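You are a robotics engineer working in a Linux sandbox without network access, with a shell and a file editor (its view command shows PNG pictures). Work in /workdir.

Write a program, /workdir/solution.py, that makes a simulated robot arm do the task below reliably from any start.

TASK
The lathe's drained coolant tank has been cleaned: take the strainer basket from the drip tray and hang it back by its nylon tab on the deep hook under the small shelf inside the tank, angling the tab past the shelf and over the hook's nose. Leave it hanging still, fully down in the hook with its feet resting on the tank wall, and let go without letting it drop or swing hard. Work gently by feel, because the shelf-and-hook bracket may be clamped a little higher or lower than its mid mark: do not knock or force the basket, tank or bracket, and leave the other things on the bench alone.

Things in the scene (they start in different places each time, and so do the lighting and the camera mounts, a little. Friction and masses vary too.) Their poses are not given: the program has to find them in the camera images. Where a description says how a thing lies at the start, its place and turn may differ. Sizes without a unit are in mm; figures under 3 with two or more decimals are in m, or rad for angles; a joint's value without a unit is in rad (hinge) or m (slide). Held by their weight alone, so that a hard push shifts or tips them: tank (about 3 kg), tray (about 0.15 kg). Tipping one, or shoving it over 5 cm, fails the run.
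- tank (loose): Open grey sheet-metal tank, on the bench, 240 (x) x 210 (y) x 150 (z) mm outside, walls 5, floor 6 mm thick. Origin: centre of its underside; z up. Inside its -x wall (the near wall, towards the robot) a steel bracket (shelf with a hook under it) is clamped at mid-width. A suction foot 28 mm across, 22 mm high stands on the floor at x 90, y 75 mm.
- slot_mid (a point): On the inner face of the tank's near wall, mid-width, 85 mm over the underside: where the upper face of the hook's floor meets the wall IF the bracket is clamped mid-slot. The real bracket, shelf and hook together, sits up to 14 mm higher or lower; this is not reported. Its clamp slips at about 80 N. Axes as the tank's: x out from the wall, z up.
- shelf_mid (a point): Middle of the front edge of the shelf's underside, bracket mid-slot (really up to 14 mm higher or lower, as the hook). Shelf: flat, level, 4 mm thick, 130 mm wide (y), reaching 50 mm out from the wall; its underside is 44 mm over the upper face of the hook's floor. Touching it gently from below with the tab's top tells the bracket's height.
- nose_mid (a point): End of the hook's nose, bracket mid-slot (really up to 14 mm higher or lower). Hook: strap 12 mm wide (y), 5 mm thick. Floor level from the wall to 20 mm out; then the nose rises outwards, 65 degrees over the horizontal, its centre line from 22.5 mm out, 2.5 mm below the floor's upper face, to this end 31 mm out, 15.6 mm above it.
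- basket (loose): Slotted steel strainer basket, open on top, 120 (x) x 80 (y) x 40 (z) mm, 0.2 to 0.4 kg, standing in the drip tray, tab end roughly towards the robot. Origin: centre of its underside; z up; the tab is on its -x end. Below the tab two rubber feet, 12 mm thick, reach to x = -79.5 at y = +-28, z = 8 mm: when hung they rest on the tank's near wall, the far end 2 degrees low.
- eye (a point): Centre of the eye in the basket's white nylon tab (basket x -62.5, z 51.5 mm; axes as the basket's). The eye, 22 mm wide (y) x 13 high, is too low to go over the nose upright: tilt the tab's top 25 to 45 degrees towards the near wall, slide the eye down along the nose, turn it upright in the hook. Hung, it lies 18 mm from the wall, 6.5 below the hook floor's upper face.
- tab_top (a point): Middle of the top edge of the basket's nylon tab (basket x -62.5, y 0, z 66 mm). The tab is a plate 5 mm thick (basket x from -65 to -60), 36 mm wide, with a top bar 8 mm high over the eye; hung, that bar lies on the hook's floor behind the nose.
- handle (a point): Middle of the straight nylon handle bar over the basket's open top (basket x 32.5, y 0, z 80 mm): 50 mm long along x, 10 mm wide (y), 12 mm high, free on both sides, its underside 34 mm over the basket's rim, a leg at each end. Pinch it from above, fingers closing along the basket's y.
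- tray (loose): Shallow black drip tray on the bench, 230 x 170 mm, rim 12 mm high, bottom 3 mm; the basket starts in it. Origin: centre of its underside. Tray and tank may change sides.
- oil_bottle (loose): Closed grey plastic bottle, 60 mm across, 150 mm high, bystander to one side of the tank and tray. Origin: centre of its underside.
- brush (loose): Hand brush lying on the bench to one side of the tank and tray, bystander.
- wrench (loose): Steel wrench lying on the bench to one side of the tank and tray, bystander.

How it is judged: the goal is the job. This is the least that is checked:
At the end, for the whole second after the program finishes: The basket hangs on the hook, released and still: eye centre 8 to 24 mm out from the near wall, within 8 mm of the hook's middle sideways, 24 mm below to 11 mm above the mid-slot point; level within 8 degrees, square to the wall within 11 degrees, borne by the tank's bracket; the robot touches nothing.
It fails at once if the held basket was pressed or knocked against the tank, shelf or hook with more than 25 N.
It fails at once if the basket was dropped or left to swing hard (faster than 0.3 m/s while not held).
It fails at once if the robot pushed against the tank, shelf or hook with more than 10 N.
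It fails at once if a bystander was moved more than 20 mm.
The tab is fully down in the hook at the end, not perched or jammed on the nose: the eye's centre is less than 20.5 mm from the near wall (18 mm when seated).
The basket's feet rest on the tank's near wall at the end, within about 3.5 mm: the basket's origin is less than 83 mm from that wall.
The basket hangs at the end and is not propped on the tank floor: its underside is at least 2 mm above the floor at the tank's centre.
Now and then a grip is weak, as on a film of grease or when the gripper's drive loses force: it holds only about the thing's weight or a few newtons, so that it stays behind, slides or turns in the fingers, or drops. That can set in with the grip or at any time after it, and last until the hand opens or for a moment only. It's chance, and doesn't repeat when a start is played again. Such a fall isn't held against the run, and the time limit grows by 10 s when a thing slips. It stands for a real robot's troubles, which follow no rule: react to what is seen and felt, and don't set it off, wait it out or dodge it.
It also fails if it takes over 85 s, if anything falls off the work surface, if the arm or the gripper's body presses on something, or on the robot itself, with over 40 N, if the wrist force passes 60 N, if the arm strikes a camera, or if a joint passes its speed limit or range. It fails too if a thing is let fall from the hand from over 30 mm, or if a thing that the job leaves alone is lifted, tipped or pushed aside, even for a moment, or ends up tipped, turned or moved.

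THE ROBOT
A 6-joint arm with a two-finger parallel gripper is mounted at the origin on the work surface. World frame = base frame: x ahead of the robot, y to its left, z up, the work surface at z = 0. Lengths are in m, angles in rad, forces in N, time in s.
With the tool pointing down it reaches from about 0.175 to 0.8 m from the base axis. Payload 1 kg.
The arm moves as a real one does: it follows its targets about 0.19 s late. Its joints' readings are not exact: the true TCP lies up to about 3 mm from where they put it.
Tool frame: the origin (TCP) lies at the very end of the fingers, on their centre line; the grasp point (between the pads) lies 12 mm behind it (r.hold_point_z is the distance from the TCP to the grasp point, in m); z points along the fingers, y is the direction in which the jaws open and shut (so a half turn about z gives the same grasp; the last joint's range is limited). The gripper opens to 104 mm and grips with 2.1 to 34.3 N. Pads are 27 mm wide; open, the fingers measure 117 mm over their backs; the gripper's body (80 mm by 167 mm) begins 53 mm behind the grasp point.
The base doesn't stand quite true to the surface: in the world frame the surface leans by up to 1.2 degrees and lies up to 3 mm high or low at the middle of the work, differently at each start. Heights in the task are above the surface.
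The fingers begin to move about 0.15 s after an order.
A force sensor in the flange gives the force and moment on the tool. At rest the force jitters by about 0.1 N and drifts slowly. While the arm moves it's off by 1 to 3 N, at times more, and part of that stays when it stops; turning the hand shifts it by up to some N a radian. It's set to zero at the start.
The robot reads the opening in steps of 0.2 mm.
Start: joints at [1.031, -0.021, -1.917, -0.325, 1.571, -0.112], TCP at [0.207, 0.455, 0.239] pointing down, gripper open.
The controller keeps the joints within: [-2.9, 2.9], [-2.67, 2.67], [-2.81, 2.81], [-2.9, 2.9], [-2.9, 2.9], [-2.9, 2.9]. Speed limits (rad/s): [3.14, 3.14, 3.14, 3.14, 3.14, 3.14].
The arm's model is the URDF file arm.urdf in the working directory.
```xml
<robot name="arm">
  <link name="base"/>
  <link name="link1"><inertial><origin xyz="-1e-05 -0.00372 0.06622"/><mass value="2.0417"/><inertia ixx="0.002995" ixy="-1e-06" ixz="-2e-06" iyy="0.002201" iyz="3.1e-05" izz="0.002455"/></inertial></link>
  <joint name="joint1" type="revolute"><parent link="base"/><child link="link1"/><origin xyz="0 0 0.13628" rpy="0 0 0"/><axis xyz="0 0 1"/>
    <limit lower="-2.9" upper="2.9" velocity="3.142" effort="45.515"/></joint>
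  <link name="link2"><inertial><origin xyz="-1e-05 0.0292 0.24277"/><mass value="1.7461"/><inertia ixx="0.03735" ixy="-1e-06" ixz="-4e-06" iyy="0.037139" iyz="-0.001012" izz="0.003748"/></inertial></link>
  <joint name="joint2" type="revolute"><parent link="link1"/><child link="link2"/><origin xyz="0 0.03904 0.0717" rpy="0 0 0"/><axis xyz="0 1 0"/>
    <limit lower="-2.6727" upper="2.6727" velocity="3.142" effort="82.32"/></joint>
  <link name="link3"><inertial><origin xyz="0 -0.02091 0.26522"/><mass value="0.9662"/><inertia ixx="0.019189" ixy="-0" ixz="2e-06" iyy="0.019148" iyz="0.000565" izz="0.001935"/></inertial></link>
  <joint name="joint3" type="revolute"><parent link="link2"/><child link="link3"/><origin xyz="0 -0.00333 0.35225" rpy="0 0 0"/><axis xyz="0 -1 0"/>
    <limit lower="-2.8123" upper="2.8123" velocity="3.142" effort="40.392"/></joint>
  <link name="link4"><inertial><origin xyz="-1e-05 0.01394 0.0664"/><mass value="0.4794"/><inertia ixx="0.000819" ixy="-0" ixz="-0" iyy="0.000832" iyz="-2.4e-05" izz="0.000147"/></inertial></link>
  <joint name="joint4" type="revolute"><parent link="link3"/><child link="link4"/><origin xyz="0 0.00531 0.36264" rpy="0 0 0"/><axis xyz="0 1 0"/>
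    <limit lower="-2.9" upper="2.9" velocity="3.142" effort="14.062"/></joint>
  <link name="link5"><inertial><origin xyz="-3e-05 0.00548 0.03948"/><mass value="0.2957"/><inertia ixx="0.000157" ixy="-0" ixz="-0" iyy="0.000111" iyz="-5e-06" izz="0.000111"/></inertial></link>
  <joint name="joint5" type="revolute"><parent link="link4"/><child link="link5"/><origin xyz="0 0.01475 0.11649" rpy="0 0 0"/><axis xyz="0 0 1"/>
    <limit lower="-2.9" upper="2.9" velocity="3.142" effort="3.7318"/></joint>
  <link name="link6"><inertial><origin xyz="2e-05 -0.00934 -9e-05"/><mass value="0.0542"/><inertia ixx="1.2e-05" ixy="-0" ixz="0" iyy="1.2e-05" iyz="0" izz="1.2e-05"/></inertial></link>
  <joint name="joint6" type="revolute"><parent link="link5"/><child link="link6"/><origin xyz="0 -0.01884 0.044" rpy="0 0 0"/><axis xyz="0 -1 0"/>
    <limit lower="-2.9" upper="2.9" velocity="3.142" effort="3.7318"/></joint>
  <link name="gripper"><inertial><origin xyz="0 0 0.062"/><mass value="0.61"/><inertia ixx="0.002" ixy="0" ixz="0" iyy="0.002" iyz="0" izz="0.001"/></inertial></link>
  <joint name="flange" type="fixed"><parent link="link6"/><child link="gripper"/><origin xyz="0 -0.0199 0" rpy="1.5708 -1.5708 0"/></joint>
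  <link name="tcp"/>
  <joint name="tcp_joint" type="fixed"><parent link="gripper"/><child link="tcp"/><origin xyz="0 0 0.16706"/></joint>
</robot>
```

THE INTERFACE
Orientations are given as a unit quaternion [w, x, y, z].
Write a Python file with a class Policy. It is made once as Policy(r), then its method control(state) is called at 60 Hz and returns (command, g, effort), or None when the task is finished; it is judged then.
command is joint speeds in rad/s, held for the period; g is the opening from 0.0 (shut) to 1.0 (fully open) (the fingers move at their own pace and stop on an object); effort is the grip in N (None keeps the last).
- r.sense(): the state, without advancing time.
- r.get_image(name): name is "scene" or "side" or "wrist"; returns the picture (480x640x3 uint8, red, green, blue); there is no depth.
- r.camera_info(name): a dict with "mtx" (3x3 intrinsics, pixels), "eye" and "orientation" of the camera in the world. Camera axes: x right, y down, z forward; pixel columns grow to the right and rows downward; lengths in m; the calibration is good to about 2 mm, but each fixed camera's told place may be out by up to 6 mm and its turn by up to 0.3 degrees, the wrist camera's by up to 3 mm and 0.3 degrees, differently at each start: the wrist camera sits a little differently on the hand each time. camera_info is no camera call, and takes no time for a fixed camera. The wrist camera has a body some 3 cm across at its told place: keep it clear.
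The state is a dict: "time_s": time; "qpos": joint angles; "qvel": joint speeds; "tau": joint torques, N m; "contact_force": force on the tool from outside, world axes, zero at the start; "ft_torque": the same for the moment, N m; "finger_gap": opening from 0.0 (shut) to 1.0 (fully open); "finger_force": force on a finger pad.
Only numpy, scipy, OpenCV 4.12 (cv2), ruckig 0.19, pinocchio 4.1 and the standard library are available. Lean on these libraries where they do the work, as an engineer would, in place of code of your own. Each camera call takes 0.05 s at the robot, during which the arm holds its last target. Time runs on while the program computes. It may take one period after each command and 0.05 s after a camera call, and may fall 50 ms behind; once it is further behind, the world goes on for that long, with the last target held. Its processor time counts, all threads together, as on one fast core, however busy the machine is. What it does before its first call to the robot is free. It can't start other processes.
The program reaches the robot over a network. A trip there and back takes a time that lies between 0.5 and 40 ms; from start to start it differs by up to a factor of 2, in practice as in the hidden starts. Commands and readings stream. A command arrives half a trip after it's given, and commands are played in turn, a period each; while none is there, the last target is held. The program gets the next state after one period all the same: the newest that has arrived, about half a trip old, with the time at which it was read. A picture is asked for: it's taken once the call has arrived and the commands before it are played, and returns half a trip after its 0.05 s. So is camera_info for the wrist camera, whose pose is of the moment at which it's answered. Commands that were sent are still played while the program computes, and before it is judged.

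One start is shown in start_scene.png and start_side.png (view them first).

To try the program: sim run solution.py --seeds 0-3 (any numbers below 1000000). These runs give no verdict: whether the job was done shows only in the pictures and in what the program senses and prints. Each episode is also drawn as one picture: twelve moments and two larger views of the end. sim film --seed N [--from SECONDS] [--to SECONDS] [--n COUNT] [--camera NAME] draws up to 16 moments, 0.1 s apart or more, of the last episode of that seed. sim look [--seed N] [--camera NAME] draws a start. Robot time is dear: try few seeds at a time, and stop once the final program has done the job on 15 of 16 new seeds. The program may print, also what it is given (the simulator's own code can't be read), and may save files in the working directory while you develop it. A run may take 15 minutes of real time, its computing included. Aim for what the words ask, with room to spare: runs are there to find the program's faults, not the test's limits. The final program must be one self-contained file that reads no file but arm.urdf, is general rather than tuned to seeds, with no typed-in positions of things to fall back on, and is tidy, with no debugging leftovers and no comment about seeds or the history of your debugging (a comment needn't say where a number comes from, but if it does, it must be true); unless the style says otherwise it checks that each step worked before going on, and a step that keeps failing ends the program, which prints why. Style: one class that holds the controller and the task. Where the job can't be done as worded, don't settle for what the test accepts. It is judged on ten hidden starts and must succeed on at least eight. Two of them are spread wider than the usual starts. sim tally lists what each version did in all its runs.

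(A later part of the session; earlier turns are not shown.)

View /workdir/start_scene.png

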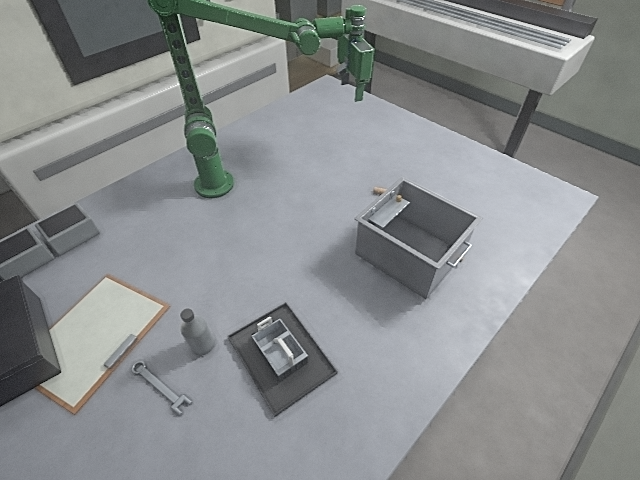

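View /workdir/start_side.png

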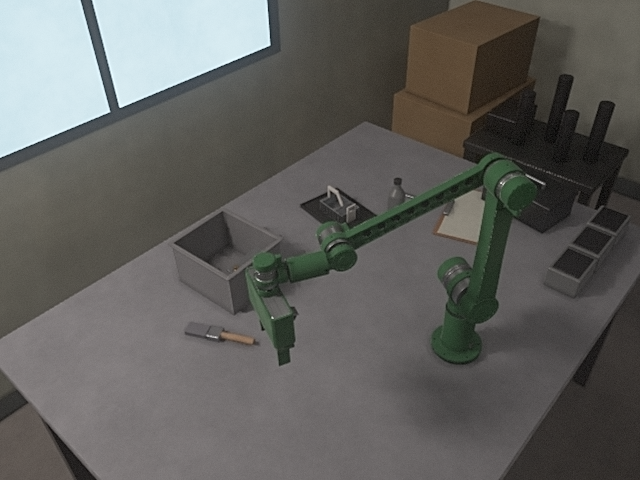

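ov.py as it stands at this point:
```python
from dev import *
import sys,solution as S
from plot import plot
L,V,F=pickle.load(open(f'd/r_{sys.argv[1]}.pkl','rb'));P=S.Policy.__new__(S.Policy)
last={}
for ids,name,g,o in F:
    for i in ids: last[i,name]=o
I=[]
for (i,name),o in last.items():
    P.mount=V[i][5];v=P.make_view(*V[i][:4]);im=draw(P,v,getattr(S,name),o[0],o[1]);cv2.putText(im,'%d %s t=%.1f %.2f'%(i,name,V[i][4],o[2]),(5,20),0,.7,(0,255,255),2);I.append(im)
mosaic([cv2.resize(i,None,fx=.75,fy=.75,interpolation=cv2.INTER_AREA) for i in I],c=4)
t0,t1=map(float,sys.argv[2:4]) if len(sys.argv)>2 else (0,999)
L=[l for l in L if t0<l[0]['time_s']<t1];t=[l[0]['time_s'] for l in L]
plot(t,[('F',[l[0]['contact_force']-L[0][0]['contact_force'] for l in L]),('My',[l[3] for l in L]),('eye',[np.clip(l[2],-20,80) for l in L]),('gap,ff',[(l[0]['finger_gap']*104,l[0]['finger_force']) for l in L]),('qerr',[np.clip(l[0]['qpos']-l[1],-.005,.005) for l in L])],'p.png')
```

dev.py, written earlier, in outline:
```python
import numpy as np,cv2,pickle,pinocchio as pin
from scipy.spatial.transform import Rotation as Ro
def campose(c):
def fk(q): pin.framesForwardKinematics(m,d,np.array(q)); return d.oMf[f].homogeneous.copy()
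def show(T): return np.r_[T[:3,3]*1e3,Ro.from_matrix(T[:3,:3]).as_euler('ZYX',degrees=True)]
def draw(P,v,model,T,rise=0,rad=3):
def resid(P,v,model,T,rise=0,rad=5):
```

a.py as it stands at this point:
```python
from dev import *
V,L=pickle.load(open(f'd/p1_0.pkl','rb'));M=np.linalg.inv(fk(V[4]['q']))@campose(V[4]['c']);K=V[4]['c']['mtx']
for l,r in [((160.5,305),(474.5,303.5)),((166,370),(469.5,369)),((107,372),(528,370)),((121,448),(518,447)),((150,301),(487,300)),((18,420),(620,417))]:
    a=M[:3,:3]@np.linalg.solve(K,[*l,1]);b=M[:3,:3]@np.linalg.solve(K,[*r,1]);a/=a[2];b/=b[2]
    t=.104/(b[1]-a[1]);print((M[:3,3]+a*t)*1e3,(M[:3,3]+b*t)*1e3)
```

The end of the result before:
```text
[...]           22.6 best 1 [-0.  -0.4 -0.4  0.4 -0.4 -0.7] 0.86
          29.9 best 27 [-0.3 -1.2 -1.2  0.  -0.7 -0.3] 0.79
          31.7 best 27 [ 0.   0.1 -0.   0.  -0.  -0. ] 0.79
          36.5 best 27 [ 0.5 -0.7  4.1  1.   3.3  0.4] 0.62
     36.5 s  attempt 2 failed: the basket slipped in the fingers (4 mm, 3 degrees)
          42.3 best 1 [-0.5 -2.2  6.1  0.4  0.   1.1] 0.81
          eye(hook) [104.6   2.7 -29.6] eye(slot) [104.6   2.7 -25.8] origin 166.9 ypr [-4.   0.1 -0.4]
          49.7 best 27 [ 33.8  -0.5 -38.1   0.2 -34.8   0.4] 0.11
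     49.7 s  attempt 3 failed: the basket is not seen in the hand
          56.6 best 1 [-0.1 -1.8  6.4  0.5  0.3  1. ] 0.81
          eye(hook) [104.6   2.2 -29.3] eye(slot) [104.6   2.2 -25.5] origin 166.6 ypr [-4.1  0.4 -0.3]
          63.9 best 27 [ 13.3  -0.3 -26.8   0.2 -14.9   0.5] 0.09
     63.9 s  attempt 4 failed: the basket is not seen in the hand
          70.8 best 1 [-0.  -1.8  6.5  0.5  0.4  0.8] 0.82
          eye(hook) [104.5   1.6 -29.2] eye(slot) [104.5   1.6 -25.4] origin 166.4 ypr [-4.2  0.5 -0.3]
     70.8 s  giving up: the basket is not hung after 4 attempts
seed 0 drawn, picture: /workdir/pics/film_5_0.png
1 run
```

```bash
cd /workdir; python ov.py 97648 0 40
```

View /workdir/m.png

View /workdir/p.png

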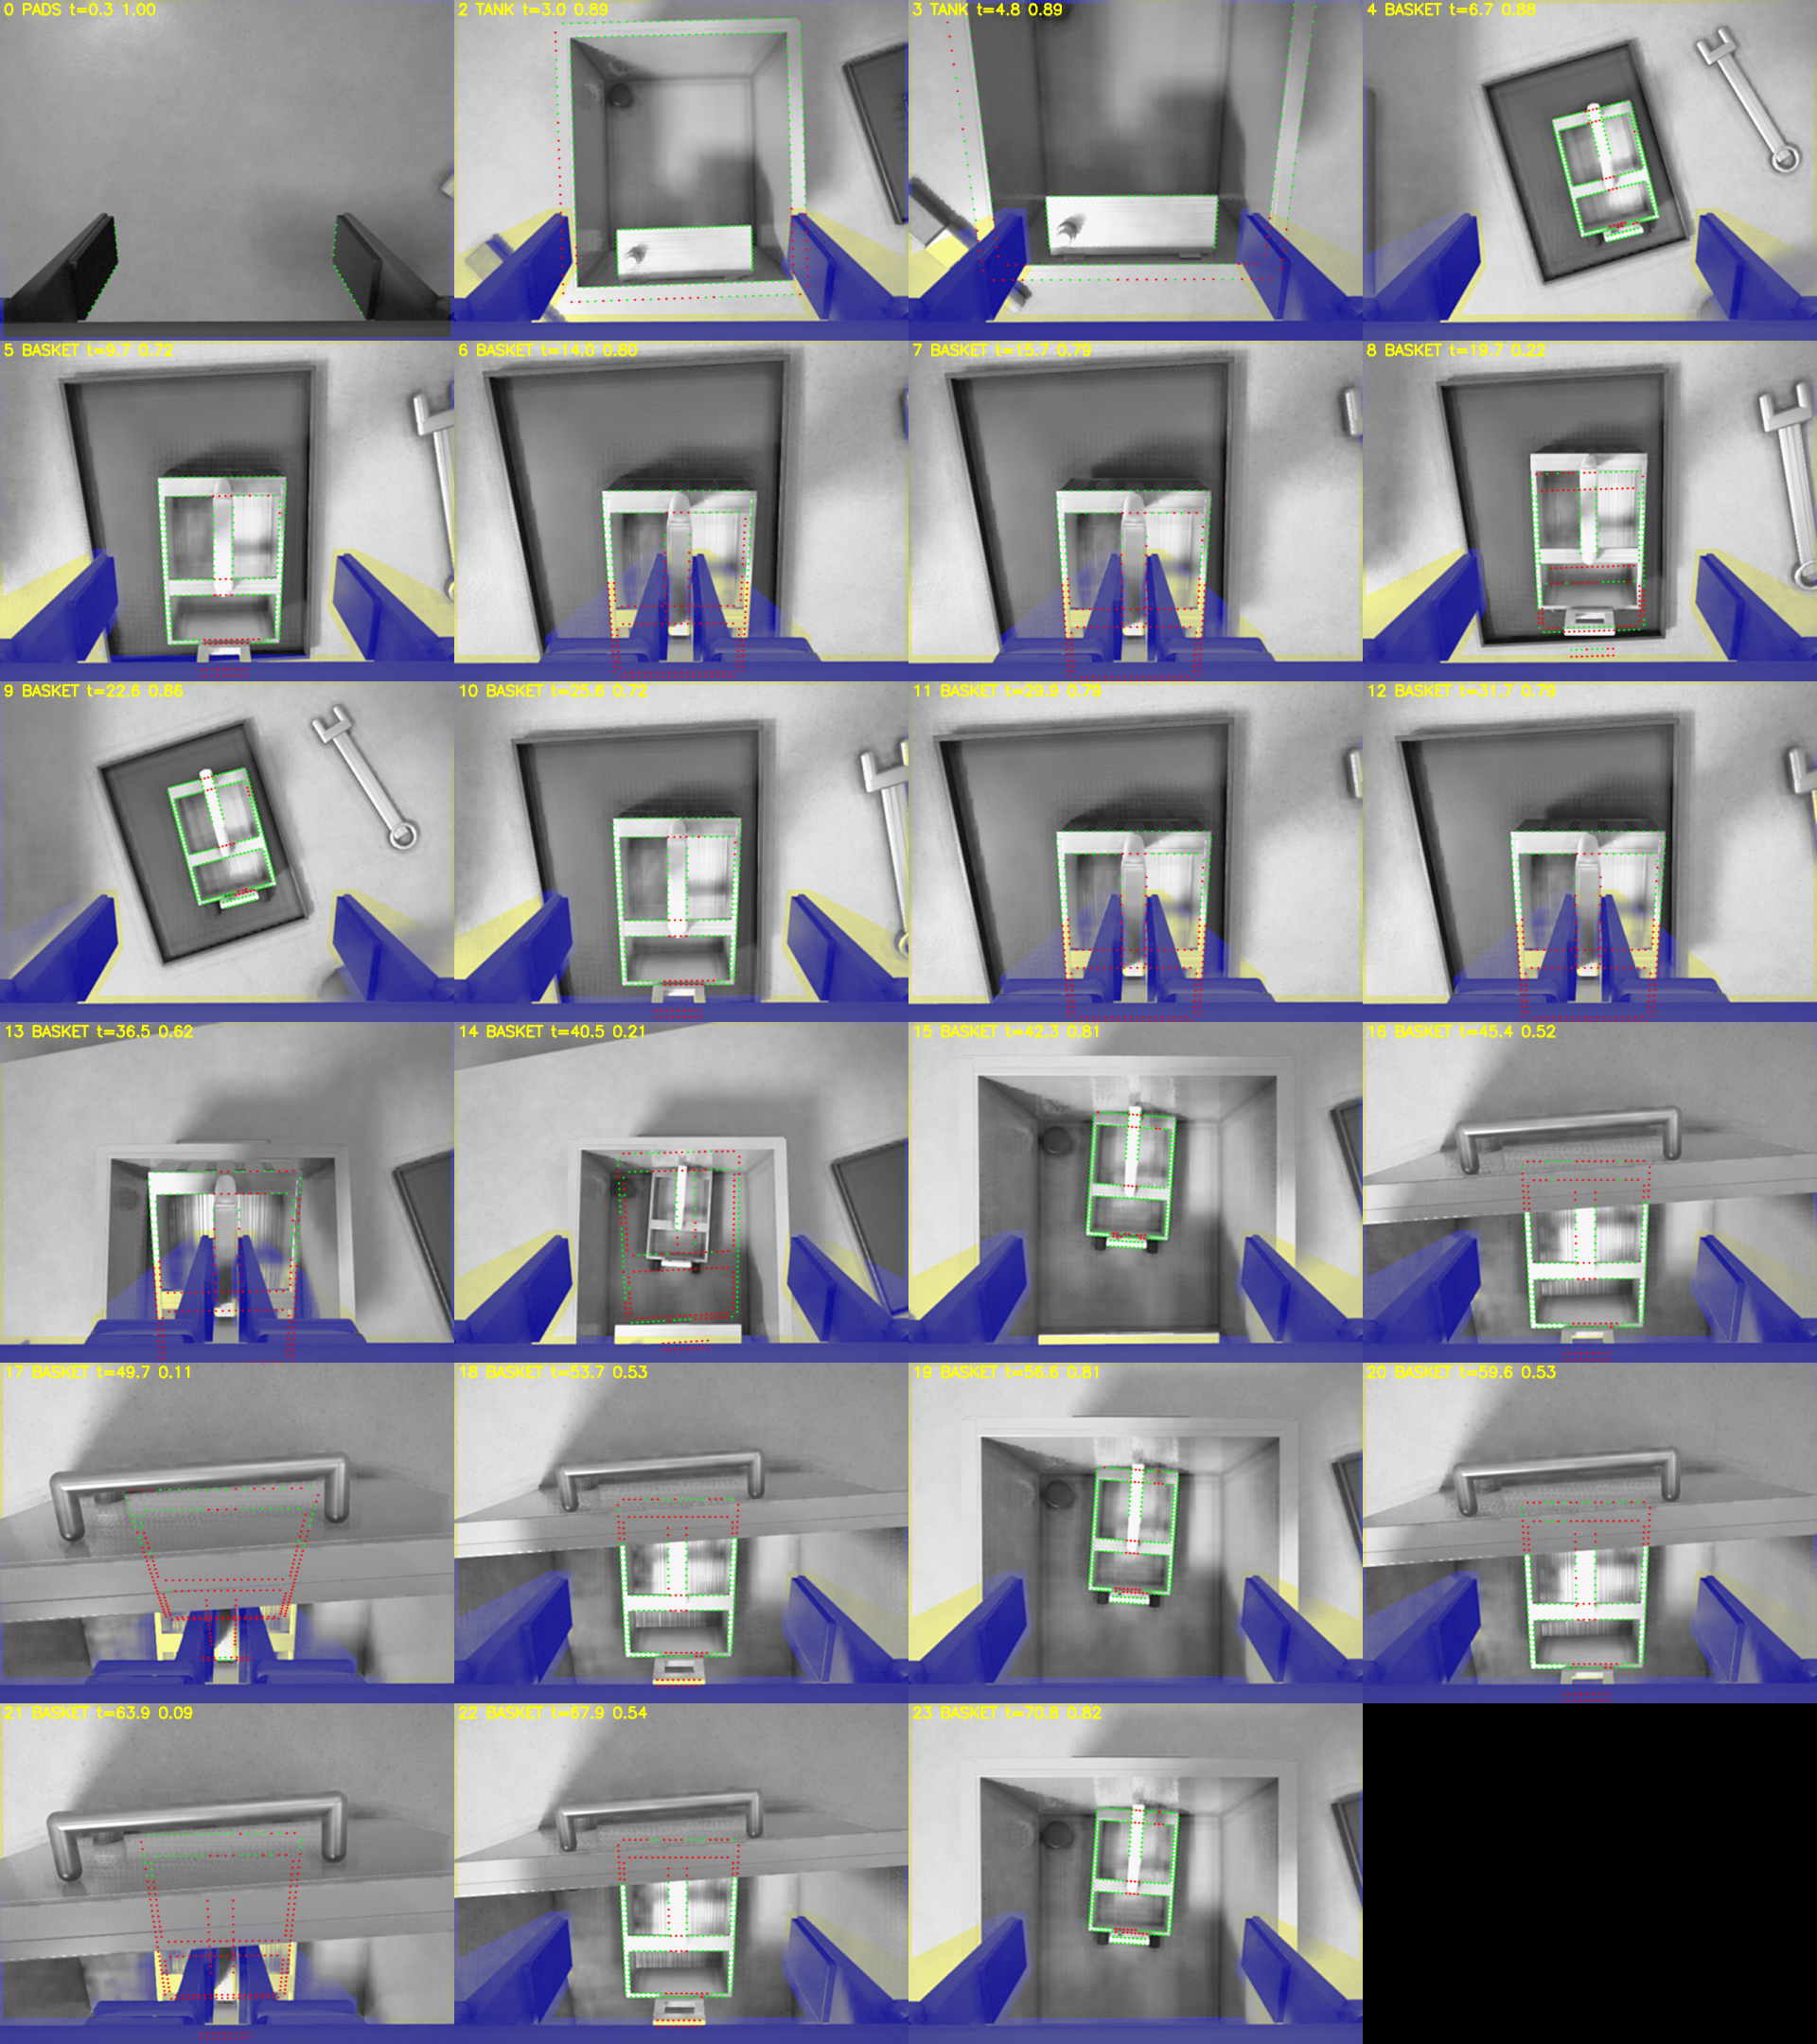

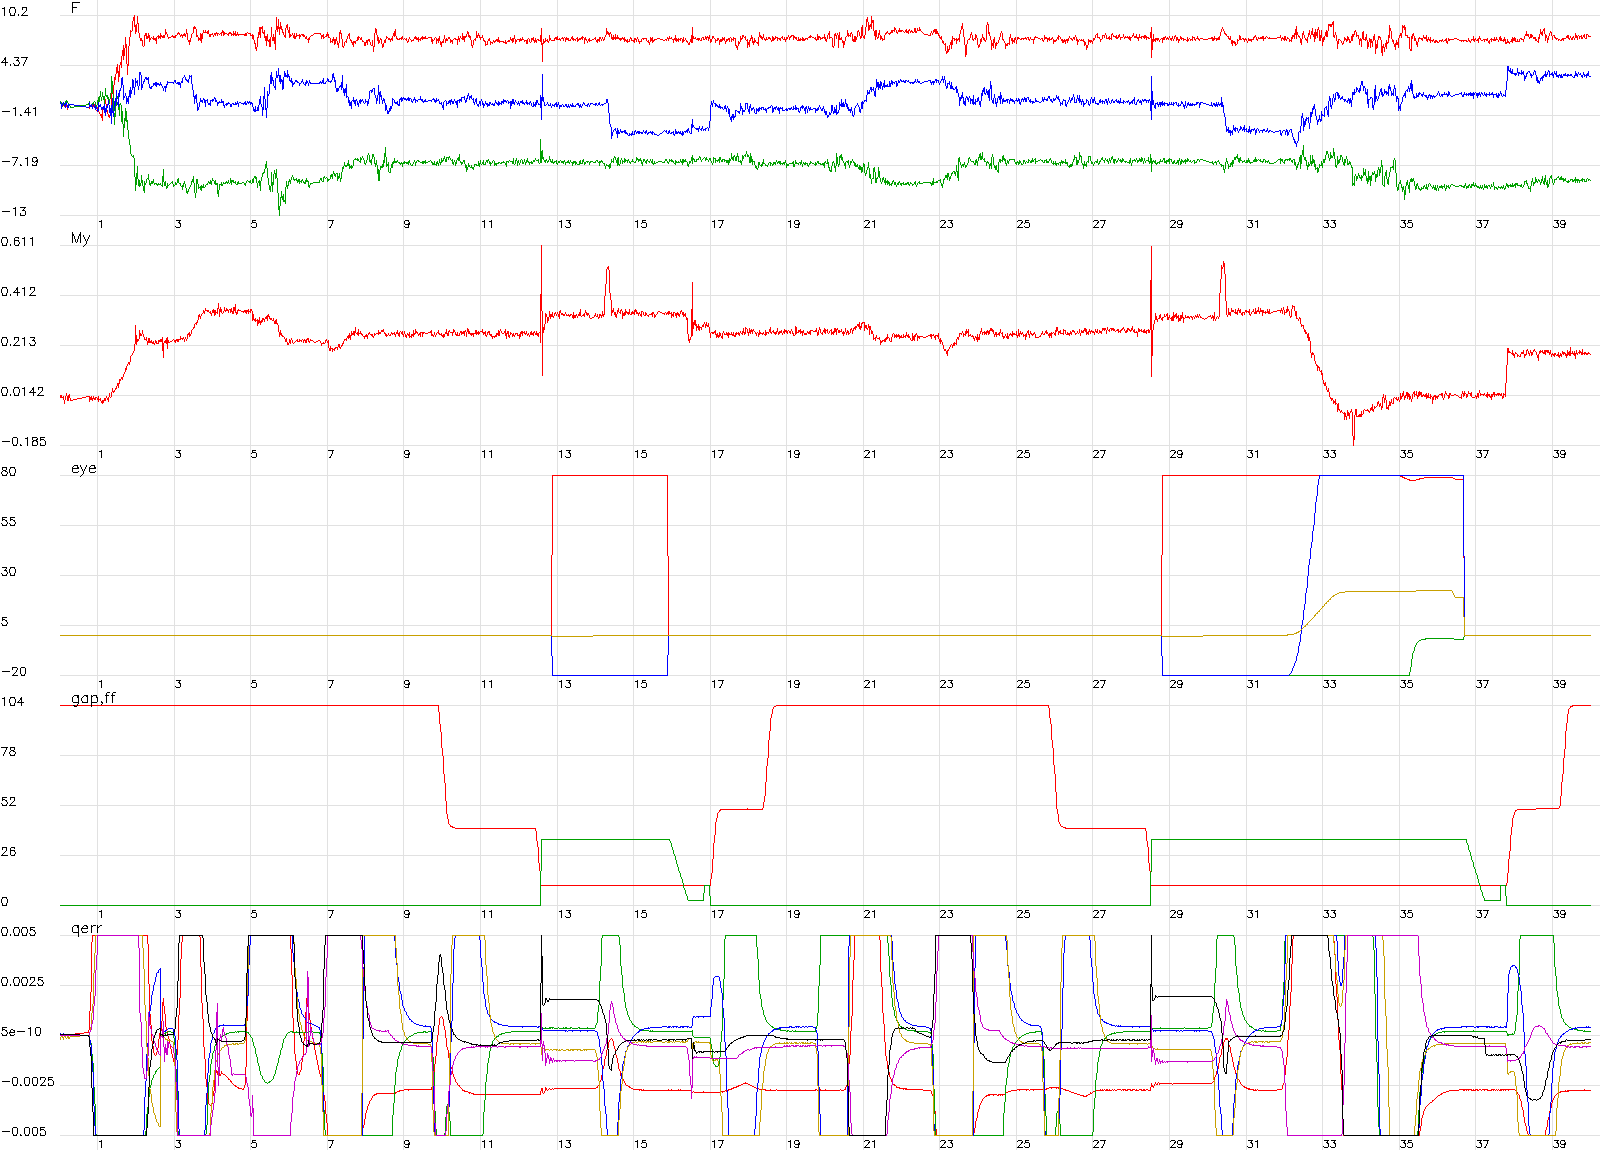

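```bash
cd /workdir; cat > a.py <<'E'
from dev import *
L,V,F=pickle.load(open(f'd/r_97648.pkl','rb'))
mosaic([cv2.resize(V[i][0][150:,150:490,::-1],None,fx=2.8,fy=2.8,interpolation=cv2.INTER_CUBIC) for i in (12,13)],c=2)
M=V[12][5];K=V[12][1]
for px in [(300,302),(277,380),(262,418),(200,422),(120,450),(342,302),(365,380),(382,418),(440,422)]:
    a=M[:3,:3]@np.linalg.solve(K,[*px,1]);print(px,[(M[:3,3]+a*(x-M[0,3])/a[0])*1e3 for x in (.012,)])
E
python a.py
```

View /workdir/m.png

```text
(300, 302) [array([12.  , -5.82,  2.67])]
(277, 380) [array([ 12.  ,  -9.45, -44.95])]
(262, 418) [array([ 12.  , -11.35, -59.45])]
(200, 422) [array([ 12.  , -24.08, -60.76])]
(120, 450) [array([ 12.  , -37.31, -69.14])]
(342, 302) [array([12.  ,  8.31,  2.64])]
(365, 380) [array([ 12.  ,  11.65, -44.98])]
(382, 418) [array([ 12.  ,  13.89, -59.49])]
(440, 422) [array([ 12.  ,  25.76, -60.83])]
```

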